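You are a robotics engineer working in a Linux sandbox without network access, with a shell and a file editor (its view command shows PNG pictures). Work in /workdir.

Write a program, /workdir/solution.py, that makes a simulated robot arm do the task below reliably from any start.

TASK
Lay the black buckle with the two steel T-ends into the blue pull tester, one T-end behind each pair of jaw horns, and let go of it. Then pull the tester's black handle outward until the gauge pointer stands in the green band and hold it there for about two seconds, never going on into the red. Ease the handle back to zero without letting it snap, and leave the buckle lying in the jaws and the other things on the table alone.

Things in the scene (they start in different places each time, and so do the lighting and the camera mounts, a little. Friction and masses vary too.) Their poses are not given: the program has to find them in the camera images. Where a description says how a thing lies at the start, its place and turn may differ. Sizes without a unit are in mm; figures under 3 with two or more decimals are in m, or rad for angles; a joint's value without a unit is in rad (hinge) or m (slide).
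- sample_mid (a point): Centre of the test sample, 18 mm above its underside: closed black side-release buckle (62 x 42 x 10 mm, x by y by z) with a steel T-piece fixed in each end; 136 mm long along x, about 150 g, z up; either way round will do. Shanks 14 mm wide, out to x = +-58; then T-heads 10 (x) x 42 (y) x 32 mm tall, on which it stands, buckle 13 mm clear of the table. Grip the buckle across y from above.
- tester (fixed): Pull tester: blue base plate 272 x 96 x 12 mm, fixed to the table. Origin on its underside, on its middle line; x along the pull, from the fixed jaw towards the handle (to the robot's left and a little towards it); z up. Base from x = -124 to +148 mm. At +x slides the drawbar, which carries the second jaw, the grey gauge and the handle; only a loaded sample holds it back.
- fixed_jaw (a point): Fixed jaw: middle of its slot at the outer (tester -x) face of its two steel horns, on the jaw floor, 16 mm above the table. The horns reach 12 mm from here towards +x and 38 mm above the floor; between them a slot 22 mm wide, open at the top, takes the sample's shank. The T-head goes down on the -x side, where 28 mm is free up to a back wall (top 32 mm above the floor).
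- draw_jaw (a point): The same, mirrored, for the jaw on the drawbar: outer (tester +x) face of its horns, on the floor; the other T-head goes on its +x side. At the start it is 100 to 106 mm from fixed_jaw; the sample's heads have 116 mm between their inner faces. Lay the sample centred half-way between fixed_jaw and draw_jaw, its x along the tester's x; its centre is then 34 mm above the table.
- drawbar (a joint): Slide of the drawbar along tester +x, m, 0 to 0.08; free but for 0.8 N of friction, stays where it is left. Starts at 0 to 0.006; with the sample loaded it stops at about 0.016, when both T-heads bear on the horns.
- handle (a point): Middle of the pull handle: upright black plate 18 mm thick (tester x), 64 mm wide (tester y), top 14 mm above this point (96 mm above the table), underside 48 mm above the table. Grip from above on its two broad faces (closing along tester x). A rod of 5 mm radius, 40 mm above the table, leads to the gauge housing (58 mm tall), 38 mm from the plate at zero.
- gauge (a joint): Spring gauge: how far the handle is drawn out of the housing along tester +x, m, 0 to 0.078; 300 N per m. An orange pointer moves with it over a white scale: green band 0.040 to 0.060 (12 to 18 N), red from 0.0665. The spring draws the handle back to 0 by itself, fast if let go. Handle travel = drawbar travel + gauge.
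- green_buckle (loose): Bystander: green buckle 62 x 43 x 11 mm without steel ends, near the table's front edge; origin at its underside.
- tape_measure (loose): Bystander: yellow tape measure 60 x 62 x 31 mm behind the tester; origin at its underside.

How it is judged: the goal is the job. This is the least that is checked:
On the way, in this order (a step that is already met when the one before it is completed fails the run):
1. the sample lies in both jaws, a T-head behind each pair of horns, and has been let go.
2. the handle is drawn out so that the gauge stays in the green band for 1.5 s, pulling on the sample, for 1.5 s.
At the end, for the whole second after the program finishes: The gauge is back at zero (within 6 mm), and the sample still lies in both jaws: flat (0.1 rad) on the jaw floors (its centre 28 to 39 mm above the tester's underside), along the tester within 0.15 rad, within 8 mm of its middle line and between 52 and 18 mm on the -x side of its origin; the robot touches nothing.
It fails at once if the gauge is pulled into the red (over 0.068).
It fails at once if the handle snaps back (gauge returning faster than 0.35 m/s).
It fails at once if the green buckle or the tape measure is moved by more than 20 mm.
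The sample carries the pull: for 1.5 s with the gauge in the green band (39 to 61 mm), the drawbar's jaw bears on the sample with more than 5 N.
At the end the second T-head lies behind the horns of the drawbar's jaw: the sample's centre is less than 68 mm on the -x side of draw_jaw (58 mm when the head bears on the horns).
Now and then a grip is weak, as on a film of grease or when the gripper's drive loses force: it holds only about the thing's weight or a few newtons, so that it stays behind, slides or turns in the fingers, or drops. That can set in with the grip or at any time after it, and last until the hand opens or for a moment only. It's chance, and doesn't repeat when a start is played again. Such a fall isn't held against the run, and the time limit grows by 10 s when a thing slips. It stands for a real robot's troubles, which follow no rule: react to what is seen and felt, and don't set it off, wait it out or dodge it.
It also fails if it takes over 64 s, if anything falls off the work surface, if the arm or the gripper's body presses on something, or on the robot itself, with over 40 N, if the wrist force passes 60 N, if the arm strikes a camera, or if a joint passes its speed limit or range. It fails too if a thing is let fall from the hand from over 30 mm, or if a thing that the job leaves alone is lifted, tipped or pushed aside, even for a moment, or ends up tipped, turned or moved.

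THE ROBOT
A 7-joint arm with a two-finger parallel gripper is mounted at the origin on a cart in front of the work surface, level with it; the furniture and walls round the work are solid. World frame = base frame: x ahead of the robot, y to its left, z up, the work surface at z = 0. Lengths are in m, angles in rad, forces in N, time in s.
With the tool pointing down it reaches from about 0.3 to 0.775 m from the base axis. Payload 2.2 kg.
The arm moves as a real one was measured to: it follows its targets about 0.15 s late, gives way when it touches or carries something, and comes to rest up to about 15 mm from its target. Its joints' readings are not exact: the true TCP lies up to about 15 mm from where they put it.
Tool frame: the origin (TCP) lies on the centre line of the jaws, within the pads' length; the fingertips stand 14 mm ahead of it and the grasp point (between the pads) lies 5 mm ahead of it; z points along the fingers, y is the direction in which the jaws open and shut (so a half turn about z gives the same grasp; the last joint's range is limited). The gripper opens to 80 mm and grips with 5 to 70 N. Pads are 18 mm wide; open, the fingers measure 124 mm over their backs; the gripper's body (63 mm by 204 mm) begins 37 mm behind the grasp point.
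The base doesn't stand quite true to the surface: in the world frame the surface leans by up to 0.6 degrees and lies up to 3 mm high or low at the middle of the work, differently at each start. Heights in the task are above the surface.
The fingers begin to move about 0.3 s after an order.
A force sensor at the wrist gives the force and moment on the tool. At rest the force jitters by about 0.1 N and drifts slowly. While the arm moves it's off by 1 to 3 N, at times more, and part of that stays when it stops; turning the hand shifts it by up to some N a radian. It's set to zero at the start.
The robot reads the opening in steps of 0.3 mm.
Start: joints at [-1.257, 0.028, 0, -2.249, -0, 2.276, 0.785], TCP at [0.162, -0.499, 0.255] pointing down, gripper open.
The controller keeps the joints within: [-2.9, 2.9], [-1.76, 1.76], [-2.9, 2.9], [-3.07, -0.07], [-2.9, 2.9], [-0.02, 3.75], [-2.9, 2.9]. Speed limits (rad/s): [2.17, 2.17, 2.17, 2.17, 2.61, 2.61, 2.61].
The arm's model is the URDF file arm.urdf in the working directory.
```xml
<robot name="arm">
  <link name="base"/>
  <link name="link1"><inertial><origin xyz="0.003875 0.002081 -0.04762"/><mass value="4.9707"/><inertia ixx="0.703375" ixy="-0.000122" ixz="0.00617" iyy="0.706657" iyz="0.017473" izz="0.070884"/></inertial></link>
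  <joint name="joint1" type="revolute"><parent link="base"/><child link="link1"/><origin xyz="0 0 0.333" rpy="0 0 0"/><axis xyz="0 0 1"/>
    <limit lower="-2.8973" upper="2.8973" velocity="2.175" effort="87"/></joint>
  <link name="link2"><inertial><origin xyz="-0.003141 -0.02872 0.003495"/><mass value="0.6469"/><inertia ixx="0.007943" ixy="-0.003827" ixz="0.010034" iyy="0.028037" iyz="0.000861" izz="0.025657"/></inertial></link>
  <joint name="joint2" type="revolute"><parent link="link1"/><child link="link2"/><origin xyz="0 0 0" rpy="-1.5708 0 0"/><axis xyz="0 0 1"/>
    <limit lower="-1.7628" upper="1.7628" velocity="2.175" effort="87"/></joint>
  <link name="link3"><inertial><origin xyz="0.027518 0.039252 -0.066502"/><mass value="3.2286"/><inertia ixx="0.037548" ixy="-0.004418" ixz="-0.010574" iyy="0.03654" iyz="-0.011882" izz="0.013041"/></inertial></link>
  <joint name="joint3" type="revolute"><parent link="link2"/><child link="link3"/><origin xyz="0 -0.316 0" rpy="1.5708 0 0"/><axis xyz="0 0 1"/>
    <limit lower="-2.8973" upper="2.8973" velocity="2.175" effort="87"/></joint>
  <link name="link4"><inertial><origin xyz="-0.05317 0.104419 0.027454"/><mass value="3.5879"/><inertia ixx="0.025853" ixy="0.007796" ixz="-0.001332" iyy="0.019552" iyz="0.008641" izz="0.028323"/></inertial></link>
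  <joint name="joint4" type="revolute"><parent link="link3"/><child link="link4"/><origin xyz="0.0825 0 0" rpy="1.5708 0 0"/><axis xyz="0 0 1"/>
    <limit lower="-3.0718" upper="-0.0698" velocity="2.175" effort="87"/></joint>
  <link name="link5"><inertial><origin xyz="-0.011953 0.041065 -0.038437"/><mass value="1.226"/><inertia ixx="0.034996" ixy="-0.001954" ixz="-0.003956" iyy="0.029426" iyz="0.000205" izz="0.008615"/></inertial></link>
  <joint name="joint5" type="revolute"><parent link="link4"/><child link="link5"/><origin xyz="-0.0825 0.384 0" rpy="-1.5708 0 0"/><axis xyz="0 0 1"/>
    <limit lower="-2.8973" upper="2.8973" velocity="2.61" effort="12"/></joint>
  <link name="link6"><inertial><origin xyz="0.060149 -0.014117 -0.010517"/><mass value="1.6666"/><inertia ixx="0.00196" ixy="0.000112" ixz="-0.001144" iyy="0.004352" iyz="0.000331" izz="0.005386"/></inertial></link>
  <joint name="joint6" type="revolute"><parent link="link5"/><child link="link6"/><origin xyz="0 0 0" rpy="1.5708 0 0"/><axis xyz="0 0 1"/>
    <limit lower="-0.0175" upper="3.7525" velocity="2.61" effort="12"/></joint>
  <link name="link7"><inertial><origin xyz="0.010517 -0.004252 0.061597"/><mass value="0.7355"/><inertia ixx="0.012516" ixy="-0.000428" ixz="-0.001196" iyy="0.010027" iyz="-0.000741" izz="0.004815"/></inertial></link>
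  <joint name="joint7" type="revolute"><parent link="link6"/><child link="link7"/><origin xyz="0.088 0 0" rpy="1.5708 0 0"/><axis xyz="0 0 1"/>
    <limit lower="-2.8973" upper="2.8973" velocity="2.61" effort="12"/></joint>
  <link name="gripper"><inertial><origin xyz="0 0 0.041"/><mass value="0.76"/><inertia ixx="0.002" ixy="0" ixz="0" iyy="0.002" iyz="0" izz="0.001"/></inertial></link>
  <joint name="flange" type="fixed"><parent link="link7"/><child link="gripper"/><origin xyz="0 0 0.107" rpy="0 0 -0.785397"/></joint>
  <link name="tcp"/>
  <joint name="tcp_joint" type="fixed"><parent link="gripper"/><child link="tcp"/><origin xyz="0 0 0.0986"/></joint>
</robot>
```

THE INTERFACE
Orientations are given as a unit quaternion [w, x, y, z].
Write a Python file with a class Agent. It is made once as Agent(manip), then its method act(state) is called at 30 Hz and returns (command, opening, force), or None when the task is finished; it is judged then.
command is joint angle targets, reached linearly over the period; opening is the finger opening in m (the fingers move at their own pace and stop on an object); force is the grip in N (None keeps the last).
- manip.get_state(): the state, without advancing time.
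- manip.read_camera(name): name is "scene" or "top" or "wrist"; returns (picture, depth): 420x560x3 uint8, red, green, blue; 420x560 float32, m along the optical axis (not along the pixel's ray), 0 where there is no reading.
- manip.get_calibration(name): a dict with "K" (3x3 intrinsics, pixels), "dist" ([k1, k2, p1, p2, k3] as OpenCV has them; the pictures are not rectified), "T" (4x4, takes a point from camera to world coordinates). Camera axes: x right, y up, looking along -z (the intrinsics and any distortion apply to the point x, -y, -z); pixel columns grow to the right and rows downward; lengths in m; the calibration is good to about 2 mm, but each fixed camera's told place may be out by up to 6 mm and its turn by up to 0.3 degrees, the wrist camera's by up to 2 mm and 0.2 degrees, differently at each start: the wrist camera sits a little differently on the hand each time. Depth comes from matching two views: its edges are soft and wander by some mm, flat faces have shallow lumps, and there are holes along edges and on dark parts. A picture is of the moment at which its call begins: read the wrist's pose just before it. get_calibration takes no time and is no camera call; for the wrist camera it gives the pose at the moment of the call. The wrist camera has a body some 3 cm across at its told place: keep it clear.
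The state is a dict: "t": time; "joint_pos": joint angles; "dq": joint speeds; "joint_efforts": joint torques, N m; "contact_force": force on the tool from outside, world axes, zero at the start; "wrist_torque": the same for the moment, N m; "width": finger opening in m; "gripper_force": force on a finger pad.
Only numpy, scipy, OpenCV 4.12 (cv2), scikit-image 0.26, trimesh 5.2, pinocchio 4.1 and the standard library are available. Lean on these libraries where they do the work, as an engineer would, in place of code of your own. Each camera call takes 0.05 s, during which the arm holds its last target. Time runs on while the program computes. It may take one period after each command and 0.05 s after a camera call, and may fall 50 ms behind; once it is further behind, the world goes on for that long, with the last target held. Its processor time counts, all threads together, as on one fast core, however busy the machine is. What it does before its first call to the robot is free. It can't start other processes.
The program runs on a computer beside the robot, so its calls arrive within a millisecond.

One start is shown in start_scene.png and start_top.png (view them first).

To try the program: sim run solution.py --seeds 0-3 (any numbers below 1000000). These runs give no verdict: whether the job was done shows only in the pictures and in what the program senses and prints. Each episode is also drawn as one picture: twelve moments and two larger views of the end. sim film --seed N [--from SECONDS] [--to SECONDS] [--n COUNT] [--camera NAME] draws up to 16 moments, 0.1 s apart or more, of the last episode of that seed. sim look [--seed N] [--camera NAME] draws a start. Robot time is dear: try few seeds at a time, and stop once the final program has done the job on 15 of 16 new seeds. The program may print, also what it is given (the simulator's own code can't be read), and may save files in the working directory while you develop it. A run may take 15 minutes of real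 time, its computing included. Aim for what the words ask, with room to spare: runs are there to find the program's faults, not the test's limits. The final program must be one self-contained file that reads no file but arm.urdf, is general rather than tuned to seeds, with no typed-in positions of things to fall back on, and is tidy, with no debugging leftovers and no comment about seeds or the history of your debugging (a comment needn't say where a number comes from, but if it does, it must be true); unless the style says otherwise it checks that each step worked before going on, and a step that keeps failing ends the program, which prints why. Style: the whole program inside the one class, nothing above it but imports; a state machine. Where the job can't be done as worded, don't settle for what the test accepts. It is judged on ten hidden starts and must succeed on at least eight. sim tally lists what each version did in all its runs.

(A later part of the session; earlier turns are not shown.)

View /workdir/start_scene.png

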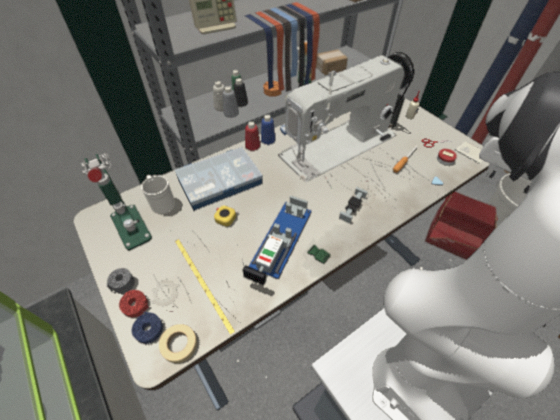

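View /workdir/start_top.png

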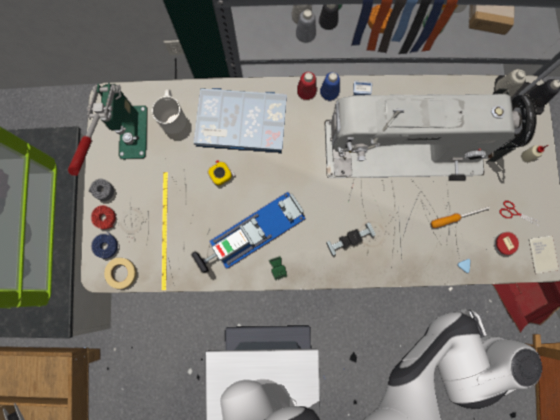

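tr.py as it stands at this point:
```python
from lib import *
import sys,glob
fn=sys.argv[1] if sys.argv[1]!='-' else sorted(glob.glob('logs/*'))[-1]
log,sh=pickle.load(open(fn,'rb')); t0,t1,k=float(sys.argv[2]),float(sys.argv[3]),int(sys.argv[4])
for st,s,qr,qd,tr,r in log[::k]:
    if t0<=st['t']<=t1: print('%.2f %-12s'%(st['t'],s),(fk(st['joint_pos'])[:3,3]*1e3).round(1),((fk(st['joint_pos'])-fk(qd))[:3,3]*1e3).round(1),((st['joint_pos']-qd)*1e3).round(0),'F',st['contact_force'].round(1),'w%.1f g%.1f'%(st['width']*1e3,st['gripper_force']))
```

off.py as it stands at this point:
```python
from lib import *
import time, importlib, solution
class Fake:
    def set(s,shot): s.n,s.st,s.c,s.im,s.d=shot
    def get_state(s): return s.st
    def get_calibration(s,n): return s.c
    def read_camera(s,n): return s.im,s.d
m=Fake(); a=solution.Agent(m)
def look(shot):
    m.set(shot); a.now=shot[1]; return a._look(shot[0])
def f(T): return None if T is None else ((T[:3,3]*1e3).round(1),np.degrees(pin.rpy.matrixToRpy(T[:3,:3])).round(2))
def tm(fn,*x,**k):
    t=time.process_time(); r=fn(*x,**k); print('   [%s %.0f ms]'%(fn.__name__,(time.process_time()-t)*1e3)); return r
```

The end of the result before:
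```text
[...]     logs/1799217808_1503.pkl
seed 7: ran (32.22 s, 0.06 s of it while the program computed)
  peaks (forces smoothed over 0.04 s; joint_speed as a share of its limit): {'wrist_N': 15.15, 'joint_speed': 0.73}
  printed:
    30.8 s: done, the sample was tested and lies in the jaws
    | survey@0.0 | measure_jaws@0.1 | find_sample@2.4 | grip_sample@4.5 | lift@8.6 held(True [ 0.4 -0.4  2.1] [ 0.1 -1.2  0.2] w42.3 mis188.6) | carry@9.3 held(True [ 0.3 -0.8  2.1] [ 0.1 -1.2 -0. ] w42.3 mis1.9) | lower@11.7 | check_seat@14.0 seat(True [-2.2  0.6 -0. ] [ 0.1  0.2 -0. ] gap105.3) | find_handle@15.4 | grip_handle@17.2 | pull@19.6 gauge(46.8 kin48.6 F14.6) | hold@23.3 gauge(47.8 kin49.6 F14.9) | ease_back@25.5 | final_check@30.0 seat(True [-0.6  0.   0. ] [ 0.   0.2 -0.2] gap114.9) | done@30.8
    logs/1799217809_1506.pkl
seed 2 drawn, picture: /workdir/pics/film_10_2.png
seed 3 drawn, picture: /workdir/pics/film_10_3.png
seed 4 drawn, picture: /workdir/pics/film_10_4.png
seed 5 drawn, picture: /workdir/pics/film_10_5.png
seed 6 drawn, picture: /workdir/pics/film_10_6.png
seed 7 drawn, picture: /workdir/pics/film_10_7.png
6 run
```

```bash
cd /workdir; python3 tr.py logs/1799217764_1471.pkl 2.2 18 5; sim film --seed 5 --from 9.5 --to 17.5 --n 12 --camera wrist; sim film --seed 3 --from 3.5 --to 10.5 --n 8 --camera scene
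```

```text
2.22 measure_jaws [574.2 -75.4 157.6] [ 1.3  0.7 -2.6] [ 1.  8.  0.  3.  0.  6. -3.] F [ 0.5  0.6 -0.1] w80.0 g0.0
2.48 find_sample  [574.9 -74.5 157.8] [ 1.3  0.7 -2.2] [ 2.  6. -0.  2.  0.  6. -3.] F [ 0.1 -0.   0.1] w80.0 g0.0
2.65 find_sample  [565.  -84.  156.6] [ 2.   0.8 -2.7] [ 2. 10. -0.  7. -0.  2. -4.] F [1.8 1.7 1.2] w80.0 g0.0
2.82 find_sample  [ 527.9 -118.8  154.3] [ 2.4 -0.6 -2.1] [ 1.  9. -1.  5. -1.  7. -6.] F [ 2.9 -0.3  1.8] w80.0 g0.0
2.98 find_sample  [ 470.5 -167.3  151.2] [ 0.3  0.1 -1.1] [ 2.  2. -1. -2. -2.  9. -3.] F [ 1.8 -2.1  1.7] w80.0 g0.0
3.15 find_sample  [ 417.8 -211.2  148.3] [-1.8  1.3 -0.2] [ 2. -5. -1. -8. -3.  3. -1.] F [-1.5 -3.3  0.3] w80.0 g0.0
3.32 find_sample  [ 390.3 -235.4  146.5] [-2.8  0.7 -0.1] [-1. -5. -1. -6. -4. -4. -1.] F [-1.8 -1.8  1.7] w80.0 g0.0
3.48 find_sample  [ 386.8 -239.2  146.1] [-2.8  0.  -0.3] [-2. -3. -1. -4. -4. -6. -2.] F [ 0.4  0.2 -0.1] w80.0 g0.0
3.65 find_sample  [ 387.  -239.3  146.2] [-2.6 -0.2 -0.2] [-2. -3. -1. -4. -4. -4. -2.] F [ 0.3  0.1 -0.4] w80.0 g0.0
3.82 find_sample  [ 387.3 -239.5  146.3] [-2.3 -0.3 -0. ] [-2. -3. -1. -4. -4. -2. -2.] F [ 0.5 -0.1 -0.4] w80.0 g0.0
3.98 find_sample  [ 387.5 -239.7  146.5] [-2.  -0.5  0.1] [-2. -3. -1. -4. -4. -1. -1.] F [ 0.4 -0.1  0. ] w80.0 g0.0
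4.15 find_sample  [ 387.7 -239.8  146.5] [-1.9 -0.6  0.2] [-2. -3. -1. -4. -4. -0. -1.] F [ 0.3 -0.2 -0.1] w80.0 g0.0
4.32 find_sample  [ 387.8 -239.8  146.6] [-1.8 -0.6  0.2] [-2. -3. -1. -4. -3.  0. -1.] F [ 0.3 -0.2 -0.1] w80.0 g0.0
4.48 find_sample  [ 387.9 -239.8  146.6] [-1.6 -0.6  0.3] [-2. -3. -1. -4. -2.  1. -1.] F [0.3 0.1 0. ] w80.0 g0.0
4.65 grip_sample  [ 388.2 -239.5  146.7] [-1.4 -0.3  0.3] [-2. -3. -0. -4. -1.  1. -1.] F [ 0.5 -0.  -0. ] w80.0 g0.0
4.87 grip_sample  [ 388.1 -239.2  145.7] [-1.5  0.1  0.4] [-2. -4.  0. -4. -1. -1. -0.] F [-0.4  0.3  1.6] w80.0 g0.0
5.03 grip_sample  [ 390.  -240.4  121.7] [-1.1  0.6  3. ] [ -1.  -9.   0.   2.  -0. -20.   3.] F [0.7 1.1 1.1] w80.0 g0.0
5.20 grip_sample  [ 394.2 -243.1   78.6] [0.6 0.6 1.3] [  1.  -2.   0.   6.   0. -16.   7.] F [ 1.4 -0.4 -1.5] w80.0 g0.0
5.37 grip_sample  [ 396.  -244.4   60.5] [ 1.7  0.1 -4.1] [ 2. 15.  0. 10.  1. -0.  7.] F [ 0.5 -0.  -1. ] w80.0 g0.0
5.53 grip_sample  [ 396.8 -244.9   60.6] [ 2.5 -0.4 -4. ] [ 2. 16.  0. 12.  1. -0.  6.] F [ 0.6 -0.3 -0.2] w80.0 g0.0
5.70 grip_sample  [ 396.9 -244.9   60.6] [ 2.6 -0.4 -4. ] [ 2. 16.  0. 13.  1. -0.  5.] F [ 0.6 -0.4 -0.2] w80.0 g0.0
5.87 grip_sample  [ 396.9 -244.9   60.6] [ 2.6 -0.4 -4. ] [ 2. 16.  0. 13.  1. -0.  3.] F [ 0.5 -0.4  0.1] w80.0 g0.0
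6.03 grip_sample  [ 396.9 -244.9   60.6] [ 2.6 -0.4 -4. ] [ 2. 16.  0. 13.  1. -0.  2.] F [ 0.5 -0.2 -0.2] w80.0 g0.0
6.20 grip_sample  [ 396.8 -245.    60.6] [ 2.5 -0.5 -4. ] [ 2. 16.  0. 13.  1. -0.  1.] F [ 0.4 -0.3 -0.1] w80.0 g0.0
6.37 grip_sample  [ 396.7 -245.2   60.6] [ 2.4 -0.7 -4. ] [ 1. 16.  0. 13.  1. -0.  1.] F [ 0.5 -0.1 -0.2] w80.0 g0.0
6.53 grip_sample  [ 396.6 -245.4   60.6] [ 2.3 -0.9 -4. ] [ 0. 16.  0. 13.  1. -0.  0.] F [ 0.5  0.  -0.1] w80.0 g0.0
6.70 grip_sample  [ 396.5 -245.5   60.6] [ 2.2 -1.  -4. ] [ 0. 16.  0. 13.  1. -0. -0.] F [ 0.6 -0.   0.1] w80.0 g0.0
6.87 grip_sample  [ 394.7 -244.4   58.6] [ 0.4  0.1 -0.2] [  0.   2.   0.   6.   1. -13.  -0.] F [ 0.5  0.6 -0.1] w80.0 g0.0
7.03 grip_sample  [ 392.5 -243.1   47.1] [-1.9  1.3  4.3] [ -0. -16.   0.  -5.  -0. -20.   0.] F [ 1.5 -0.3 -0. ] w80.0 g0.0
7.20 grip_sample  [ 389.9 -241.6   31.8] [-4.6  2.8  3.5] [ -1. -19.   0. -16.  -2.  -9.   1.] F [-0.6  0.7 -0.4] w80.0 g0.0
7.37 grip_sample  [ 390.3 -241.9   26.8] [-4.2  2.4  2.2] [ -1. -14.   0. -15.  -2.  -2.   1.] F [ 0.5  0.  -0.1] w80.0 g0.0
7.53 grip_sample  [ 391.5 -242.7   27. ] [-3.   1.6  2.4] [ -1. -12.   0. -12.  -1.  -2.   0.] F [0.4 0.  0.1] w80.0 g0.0
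7.70 grip_sample  [ 392.  -243.    26.8] [-2.5  1.3  2.2] [ -1. -11.   0. -10.  -1.  -2.   0.] F [ 0.3 -0.2 -0. ] w80.0 g0.0
7.87 grip_sample  [ 392.6 -243.4   26.2] [-1.9  1.   1.6] [-1. -8.  0. -7. -1. -2.  0.] F [ 0.3 -0.2 -0.2] w80.0 g0.0
8.03 grip_sample  [ 393.2 -243.8   25.7] [-1.3  0.6  1. ] [-1. -5.  0. -5. -1. -2.  0.] F [ 0.4  0.2 -0.1] w80.0 g0.0
8.20 grip_sample  [ 393.6 -244.    25.2] [-0.8  0.3  0.6] [-1. -3.  0. -3. -1. -1. -0.] F [0.2 0.1 0.1] w80.0 g0.0
8.37 grip_sample  [ 393.9 -244.2   24.9] [-0.6  0.1  0.3] [-1. -2.  0. -2. -0. -1. -0.] F [0.4 0.  0.1] w80.0 g0.0
8.53 grip_sample  [ 394.1 -244.3   24.8] [-0.4  0.   0.2] [-1. -1.  0. -1. -0. -1. -0.] F [0.4 0.1 0. ] w80.0 g0.0
8.70 grip_sample  [ 394.2 -244.4   24.8] [-0.3 -0.1  0.1] [-1. -1.  0. -1. -0. -0. -0.] F [0.5 0.1 0.1] w67.5 g0.0
8.87 grip_sample  [ 394.2 -244.4   24.7] [-0.2 -0.1  0.1] [-1. -0.  0. -0. -0. -0. -0.] F [0.4 0.  0.1] w51.1 g0.0
9.03 grip_sample  [ 394.3 -244.5   24.7] [-0.1 -0.2  0.1] [-1. -0.  0. -0. -0.  0. -0.] F [0.2 0.2 0.7] w42.0 g40.0
9.20 lift         [ 394.3 -244.5   24.7] [-0.1 -0.2  0.1] [-1. -0.  0. -0. -0.  0. -0.] F [0.2 0.2 0.7] w42.0 g40.0
9.37 lift         [ 394.7 -244.7   25.2] [ 0.2 -0.4 -0.7] [-1.  3.  0.  1.  0.  3. -1.] F [-0.1  0.6 -2.2] w42.0 g40.0
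9.53 lift         [ 398.1 -246.8   36.2] [ 3.7 -2.4 -3.8] [-0. 18.  0.  9.  6. 24. -7.] F [ 0.4 -0.5 -3.5] w42.0 g40.0
9.70 lift         [ 399.2 -247.1   61. ] [ 4.8 -2.7 -4.9] [  1.  23.   0.  11.   9.  29. -11.] F [ 1.   0.4 -0.6] w42.0 g40.0
9.87 lift         [ 398.4 -246.4   84.1] [ 4.  -2.  -2.2] [  1.  13.   0.   7.   9.  20. -11.] F [ 0.4  0.2 -0.2] w42.0 g40.0
10.08 carry        [ 396.6 -245.3   90.6] [ 2.3 -0.8 -0.5] [ 1.  5.  0.  1.  7. 14. -9.] F [ 0.3 -0.3 -1.7] w42.0 g40.0
10.25 carry        [ 397.3 -243.    90.3] [ 1.  -0.2 -0.8] [ 0.  3.  0. -1.  6. 12. -8.] F [-0.5 -1.2 -2.2] w42.0 g40.0
10.42 carry        [ 408.  -232.4   91.3] [ 0.2  0.7 -0.1] [ 1. -1.  0. -3.  4.  5. -1.] F [-0.4  0.1 -1.5] w42.0 g40.0
10.58 carry        [ 431.  -212.8   92.2] [-0.6  0.1  0.3] [-1. -2.  0. -2.  2.  1.  4.] F [-0.  -0.7 -1. ] w42.0 g40.0
10.75 carry        [ 464.2 -184.6   92.6] [-1.  -0.1  0. ] [-1. -2.  0. -2. -1. -1.  6.] F [ 1.   1.1 -2.2] w42.0 g40.0
10.92 carry        [ 502.1 -152.5   93. ] [-0.9 -0.1 -0.4] [-1. -0.  0. -1. -5. -2.  8.] F [-0.5  0.4 -0.5] w42.0 g40.0
11.08 carry        [ 537.4 -123.    93.4] [-0.6 -0.2 -0.7] [-1.  1.  0. -0. -7. -1.  9.] F [ 1.6  1.7 -0.8] w42.0 g40.0
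11.25 carry        [ 564.2 -100.9   93.6] [ 0.1 -0.2 -1. ] [-0.  3.  0.  1. -7.  1.  7.] F [ 0.7  1.6 -1.7] w42.0 g40.0
11.42 carry        [578.8 -89.   93.8] [ 0.8 -0.1 -1.1] [-0.  4.  0.  2. -6.  5.  6.] F [ 0.5  0.6 -1.1] w42.3 g12.3
11.63 recover      [582.2 -86.1  94. ] [ 0.9 -0.  -1. ] [ 0.  3.  0.  0. -6.  7.  5.] F [ 0.1 -0.  -1.6] w42.0 g40.0
11.80 recover      [582.1 -86.1  94. ] [ 0.8  0.  -1.1] [ 0.  3.  0.  0. -5.  7.  5.] F [-0.2 -0.2 -1.5] w42.0 g40.0
11.97 recover      [581.9 -86.   93.9] [ 0.6  0.1 -1.1] [ 0.  3.  0.  0. -4.  6.  4.] F [-0.1 -0.1 -1.5] w42.0 g40.0
12.13 recover      [581.9 -86.   94. ] [ 0.6  0.1 -1. ] [ 0.  3.  0.  1. -3.  4.  3.] F [ 0.1 -0.  -1.7] w42.0 g40.0
12.30 recover      [584.6 -85.7 109. ] [ 2.9  0.3 -3.5] [ 1. 11.  0.  5. -1. 15.  1.] F [-0.2  0.9 -1.3] w42.0 g40.0
12.47 recover      [584.3 -84.3 123.5] [ 2.5  1.7 -0.4] [ 3.  5.  0.  5.  1.  4. -1.] F [ 0.7  0.5 -1.6] w42.0 g40.0
12.63 recover      [579.8 -86.5 123.8] [0.6 1.8 0. ] [ 4.  1. -0.  1.  0.  0. -3.] F [ 1.   0.  -1.8] w42.0 g40.0
12.80 recover      [566.8 -97.9 122.6] [-1.1  0.1 -0.9] [ 0.  1. -1. -0. -0. -4. -6.] F [ 1.4  0.3 -1.4] w42.0 g40.0
12.97 recover      [ 545.3 -117.   122.4] [-0.7 -0.5 -0.5] [-0.  0. -1. -0.  3. -3. -8.] F [-0.1 -0.9 -2.3] w42.0 g40.0
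13.13 recover      [ 514.7 -142.2  122. ] [-0.9  0.4 -0. ] [ 1. -2. -1. -2.  3. -1. -7.] F [ 0.1  1.8 -2.4] w42.0 g40.0
13.30 recover      [ 479.2 -171.5  121.6] [-1.6  0.8  0.5] [ 2. -5. -1. -5.  2. -2. -6.] F [-0.8  1.2 -2.4] w42.0 g40.0
13.47 recover      [ 445.  -200.1  121. ] [-2.2  1.   0.9] [ 2. -7. -2. -6.  2. -4. -5.] F [-0.7 -0.1 -0.7] w42.0 g40.0
13.63 recover      [ 417.2 -223.4  120.4] [-2.5  1.1  1. ] [ 1. -8. -2. -6.  1. -7. -4.] F [-0.7  0.1 -2.3] w42.0 g40.0
13.80 recover      [ 399.4 -238.6  119.9] [-2.7  1.   1. ] [  0.  -7.  -2.  -5.   0. -10.  -4.] F [-0.4 -0.7 -1.6] w42.0 g40.0
13.97 recover      [ 392.2 -245.3  119.5] [-2.4  0.7  0.8] [ -0.  -6.  -2.  -3.  -0. -10.  -4.] F [ 0.2 -0.4 -1.2] w42.0 g40.0
14.13 recover      [ 391.8 -246.2  119.5] [-2.   0.5  0.9] [-0. -5. -2. -2.  0. -9. -3.] F [ 0.2 -0.  -1.6] w42.0 g40.0
14.30 recover      [ 391.9 -246.3  119.3] [-1.9  0.4  1.7] [ -0.  -8.  -2.  -3.   1. -10.  -3.] F [ 0.7  0.1 -1.3] w42.0 g40.0
14.47 recover      [ 391.8 -246.3  115. ] [-2.1  0.3  1.9] [ -0.  -8.  -2.  -3.   0. -10.  -2.] F [ 0.6 -0.2 -1.3] w42.0 g40.0
14.63 recover      [ 391.3 -246.3  105.5] [-2.6  0.3  1.1] [-1. -7. -2. -4. -1. -9. -0.] F [ 0.8 -0.3 -0.9] w42.0 g40.0
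14.80 recover      [ 391.8 -246.7   92.7] [-2.1 -0.2  0.9] [-1. -5. -2. -2. -2. -9.  3.] F [ 0.2 -0.8 -1.6] w42.0 g40.0
14.97 recover      [ 392.9 -246.    77.4] [-1.1  0.5  0.6] [ 1. -3. -2. -1. -2. -8.  7.] F [ 0.9  0.1 -1.3] w42.0 g40.0
15.13 recover      [ 393.3 -245.9   61.6] [-0.8  0.5  0.3] [ 2. -2. -2. -0. -2. -7.  7.] F [ 0.3  0.4 -1.2] w42.0 g40.0
15.30 recover      [ 393.6 -246.1   47.5] [-0.6  0.2 -0. ] [ 1. -1. -2.  1. -1. -6.  6.] F [-0.  -0.6 -2.6] w42.0 g40.0
15.47 recover      [ 393.9 -246.2   36.8] [-0.2  0.1 -0.4] [ 1.  1. -2.  1. -1. -4.  5.] F [-0.2  0.2 -1.8] w42.0 g40.0
15.63 recover      [ 394.2 -246.2   30.4] [ 0.  -0.  -0.6] [ 2.  2. -2.  2. -0. -2.  4.] F [ 0.  -0.3 -1.4] w42.0 g40.0
15.80 recover      [ 394.8 -246.5   29.7] [ 0.4 -0.2 -0.1] [ 2.  1. -2.  1.  4.  2. -3.] F [ 0.3 -0.1 -0.8] w42.7 g5.0
15.97 recover      [ 394.8 -246.5   29.7] [ 0.4 -0.2 -0. ] [ 2.  1. -2.  1.  4.  2. -3.] F [ 0.1 -0.2 -0.2] w42.7 g5.0
16.13 recover      [ 394.8 -246.5   29.7] [ 0.4 -0.2 -0. ] [ 2.  1. -2.  1.  4.  2. -3.] F [ 0.1 -0.  -0.2] w42.7 g5.0
16.30 recover      [ 394.8 -246.5   29.7] [ 0.5 -0.2  0.4] [ 2. -0. -2.  1.  2. -0. -1.] F [0.  0.  0.4] w42.7 g5.0
16.47 recover      [ 394.8 -246.5   29.7] [ 0.6 -0.3  1. ] [ 2. -2. -2.  1. -0. -3.  3.] F [ 0.  -0.1  0.2] w42.7 g5.0
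16.63 recover      [ 394.8 -246.5   29.7] [ 0.6 -0.3  1. ] [ 2. -2. -2.  1. -0. -3.  3.] F [-0.1 -0.   0.6] w42.7 g5.0
16.80 recover      [ 394.8 -246.5   29.7] [ 0.5 -0.3  1. ] [ 2. -2. -2.  1. -0. -3.  3.] F [ 0.2 -0.2  0.7] w42.7 g5.0
16.97 recover      [ 394.8 -246.5   29.5] [ 0.5 -0.3  0.9] [ 2. -2. -2.  1. -0. -3.  2.] F [ 0.6 -0.2  0.8] w42.7 g5.0
17.13 recover      [ 394.8 -246.5   29.3] [ 0.5 -0.3  0.6] [ 2. -1. -2.  1. -0. -2.  2.] F [ 0.5 -0.3  0.7] w42.7 g5.0
17.30 recover      [ 394.7 -246.5   29.1] [ 0.5 -0.3  0.4] [ 2. -0. -2.  1. -0. -1.  1.] F [ 0.8 -0.3  0.8] w42.7 g5.0
17.47 recover      [ 394.5 -246.4   28.5] [ 0.2 -0.1 -0.1] [ 2.  1. -2.  1. -0. -0.  1.] F [ 0.3 -0.2 -0.1] w51.7 g0.0
17.63 find_sample  [ 394.2 -246.2   28. ] [-0.   0.  -0.6] [ 2.  2. -2.  1. -0. -0.  1.] F [ 0.3 -0.1 -0.1] w68.2 g0.0
17.80 find_sample  [ 394.4 -246.3   28.4] [ 0.2 -0.1 -0.8] [ 2.  3. -2.  2.  0.  1.  0.] F [-0.   0.2 -1.2] w79.3 g0.0
17.97 find_sample  [ 398.4 -248.6   43.8] [ 4.2 -2.3 -2.8] [ 4. 15. -2.  7.  9. 26. -9.] F [ 0.3 -0.4 -2.5] w80.0 g0.0
picture: /workdir/pics/part_1_5.png
picture: /workdir/pics/part_2_3.png
```

View /workdir/pics/part_1_5.png

View /workdir/pics/part_2_3.png

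```bash
cd /workdir; python3 tr.py logs/1799217764_1471.pkl 11.1 11.8 1; cat > a6.py <<'E'
from off import *
import sys
log,sh=pickle.load(open(sys.argv[1],'rb'))
for shot,state,ctx in sh:
    if shot[0]=='wrist' and state in('lift','align'):
        a.__dict__.update(ctx); v=look(shot); points = a._apply(np.linalg.inv(v.hand), v.points)
        p=points[(v.points[:,2]>.062)&(np.abs(points) < (0.09, 0.03, 0.05)).all(axis=1)]; print(state,len(p),a.level[1],pin.log3(a.level[0]))
        h=a._fit_sample(p,a.held); print(f(h),a._supported(p,h,a.SAMPLE_MARKS,.003)*1)
E
python3 a6.py logs/1799217764_1471.pkl
```

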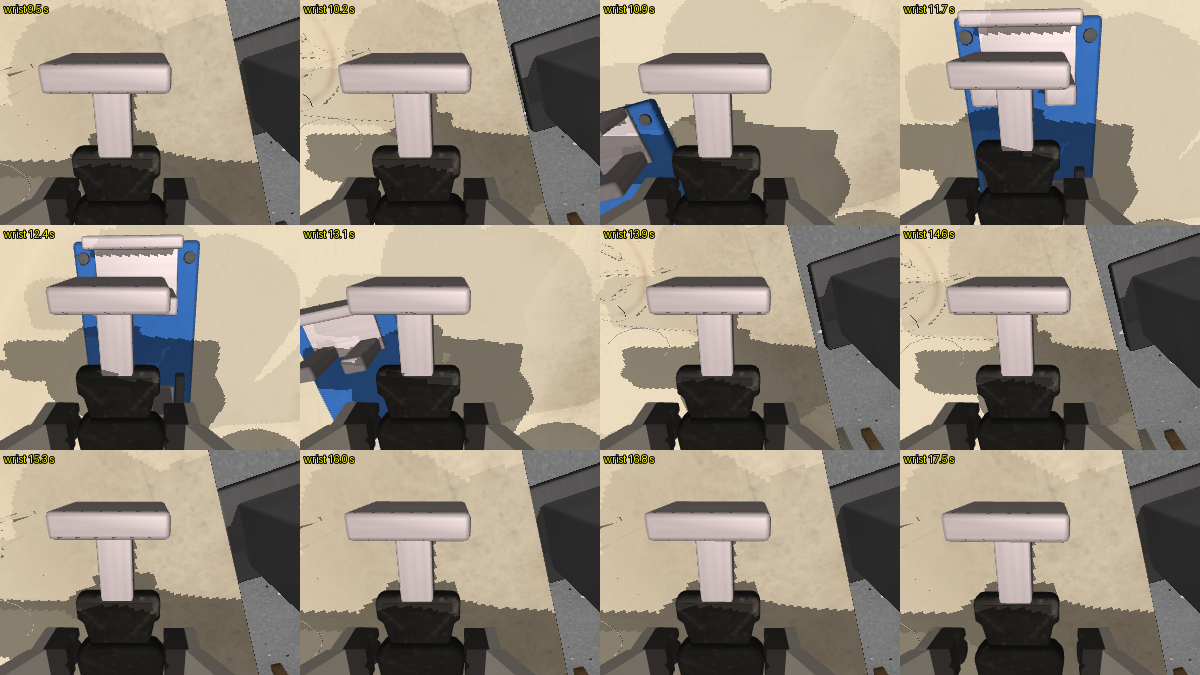

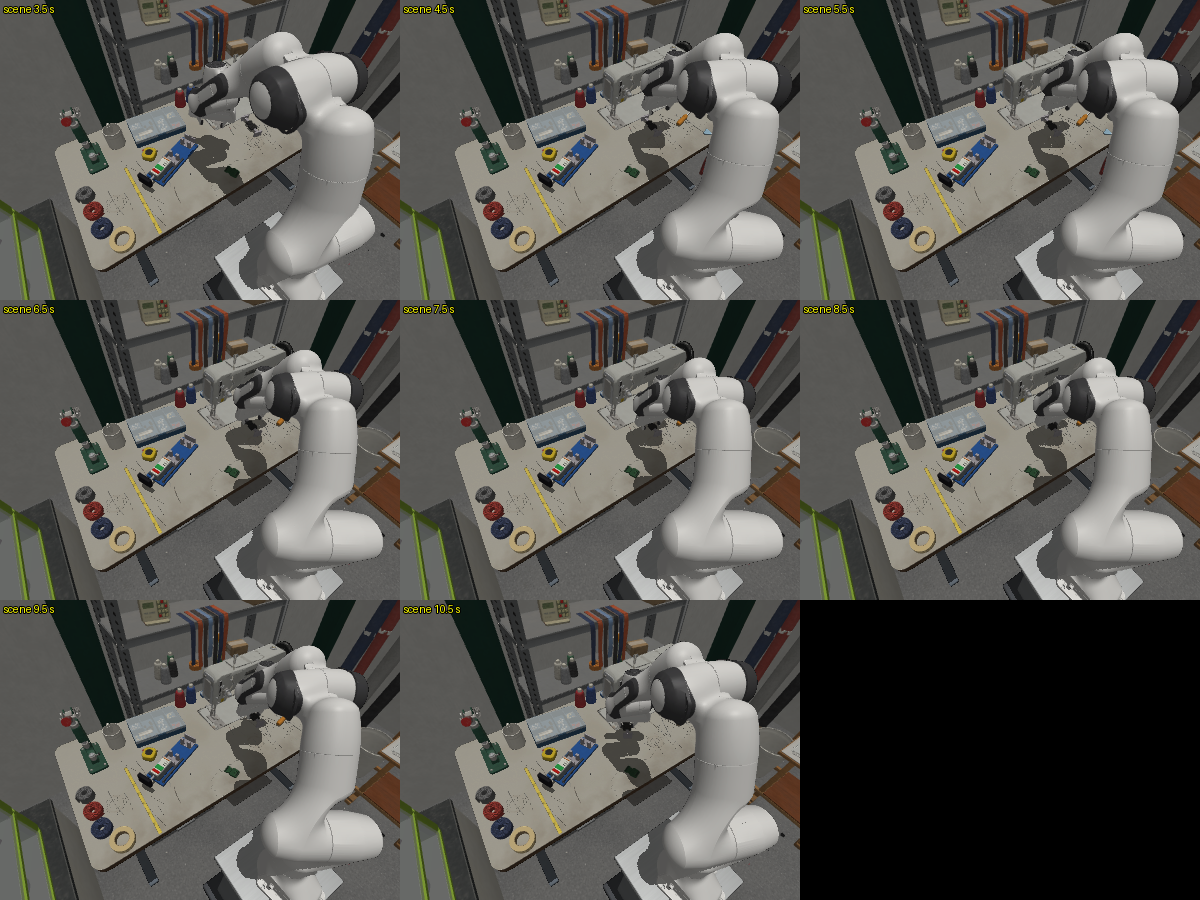

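```text
11.12 carry        [ 543.6 -117.8   93.4] [-0.4 -0.2 -0.8] [-1.  1.  0.  0. -8. -1.  9.] F [ 2.   0.4 -1. ] w42.0 g40.0
11.15 carry        [ 549.4 -113.    93.5] [-0.3 -0.2 -0.9] [-1.  2.  0.  0. -7. -0.  8.] F [ 1.8  1.  -1.9] w42.0 g40.0
11.18 carry        [ 554.8 -108.6   93.5] [-0.2 -0.2 -0.9] [-1.  2.  0.  1. -7.  0.  8.] F [ 1.2  1.  -2.4] w42.0 g40.0
11.22 carry        [ 559.7 -104.5   93.6] [-0.  -0.2 -1. ] [-0.  2.  0.  1. -7.  1.  8.] F [ 1.1  0.  -2.5] w42.0 g40.0
11.25 carry        [ 564.2 -100.9   93.6] [ 0.1 -0.2 -1. ] [-0.  3.  0.  1. -7.  1.  7.] F [ 0.7  1.6 -1.7] w42.0 g40.0
11.28 carry        [568.1 -97.7  93.6] [ 0.3 -0.2 -1.1] [-0.  3.  0.  1. -7.  2.  7.] F [-0.2  1.8 -2.8] w42.0 g40.0
11.32 carry        [571.5 -94.9  93.7] [ 0.4 -0.1 -1.1] [-0.  3.  0.  1. -7.  3.  7.] F [ 0.7  1.3 -1.9] w42.0 g40.0
11.35 carry        [574.4 -92.5  93.7] [ 0.6 -0.1 -1.2] [-0.  3.  0.  2. -6.  3.  6.] F [ 1.1  0.5 -1.6] w42.3 g22.6
11.38 carry        [576.8 -90.6  93.8] [ 0.7 -0.1 -1.2] [-0.  4.  0.  2. -6.  4.  6.] F [ 0.8  1.1 -1.6] w42.3 g13.8
11.42 carry        [578.8 -89.   93.8] [ 0.8 -0.1 -1.1] [-0.  4.  0.  2. -6.  5.  6.] F [ 0.5  0.6 -1.1] w42.3 g12.3
11.45 carry        [580.3 -87.9  93.9] [ 1.  -0.1 -1.1] [-0.  4.  0.  1. -6.  5.  6.] F [ 0.1  0.6 -1.6] w42.0 g40.1
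11.48 carry        [581.2 -87.   93.9] [ 1.  -0.  -1.1] [ 0.  4.  0.  1. -6.  6.  6.] F [ 0.2  0.6 -1.4] w42.0 g40.0
11.52 recover      [581.8 -86.5  93.9] [ 1.  -0.  -1.1] [ 0.  3.  0.  1. -6.  7.  5.] F [ 0.6  0.3 -1.7] w42.0 g40.0
11.60 recover      [582.2 -86.1  94. ] [ 1.   0.1 -1. ] [ 0.  3.  0.  1. -6.  7.  5.] F [ 0.2  0.2 -1.5] w42.0 g40.0
11.63 recover      [582.2 -86.1  94. ] [ 0.9 -0.  -1. ] [ 0.  3.  0.  0. -6.  7.  5.] F [ 0.1 -0.  -1.6] w42.0 g40.0
11.67 recover      [582.2 -86.1  94. ] [ 0.8 -0.  -1. ] [ 0.  3.  0.  0. -6.  7.  5.] F [ 0.2  0.  -1.4] w42.0 g40.0
11.70 recover      [582.2 -86.1  94. ] [ 0.8 -0.  -1. ] [ 0.  3.  0.  0. -6.  7.  5.] F [ 0.1  0.  -1.6] w42.0 g40.0
11.73 recover      [582.1 -86.1  94. ] [ 0.8 -0.  -1. ] [ 0.  3.  0.  0. -6.  7.  5.] F [ 0.1 -0.1 -1.5] w42.0 g40.0
11.77 recover      [582.1 -86.1  94. ] [ 0.8  0.  -1.1] [ 0.  3.  0.  0. -6.  7.  5.] F [-0.1 -0.  -1.6] w42.0 g40.0
11.80 recover      [582.1 -86.1  94. ] [ 0.8  0.  -1.1] [ 0.  3.  0.  0. -5.  7.  5.] F [-0.2 -0.2 -1.5] w42.0 g40.0
lift 4062 0.003489435353008663 [ 0.0093  0.0106 -0.    ]
(array([-1.8,  0.4,  4.7]), array([-179.85,   -0.51, -179.94])) [0 0 0 0 0 0 1 1 1 1 1 1]
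align 4932 0.0060219193731724935 [ 0.0064  0.0175 -0.    ]
(array([-0.8, -2.1, -0.8]), array([-179.94,    1.87, -174.94])) [0 0 0 0 0 0 0 0 0 0 0 0]
lift 3928 0.0035063277603330084 [ 0.0093  0.0109 -0.    ]
(array([-2.2,  1.5,  4.5]), array([179.66,  -0.47, 179.85])) [0 0 0 0 0 0 1 1 1 1 1 1]
align 4194 0.00601368267490085 [0.0066 0.0172 0.    ]
(array([-2.3,  1.4,  4.7]), array([179.7 ,  -0.55, 179.99])) [0 0 0 0 0 0 1 1 1 1 1 1]
```

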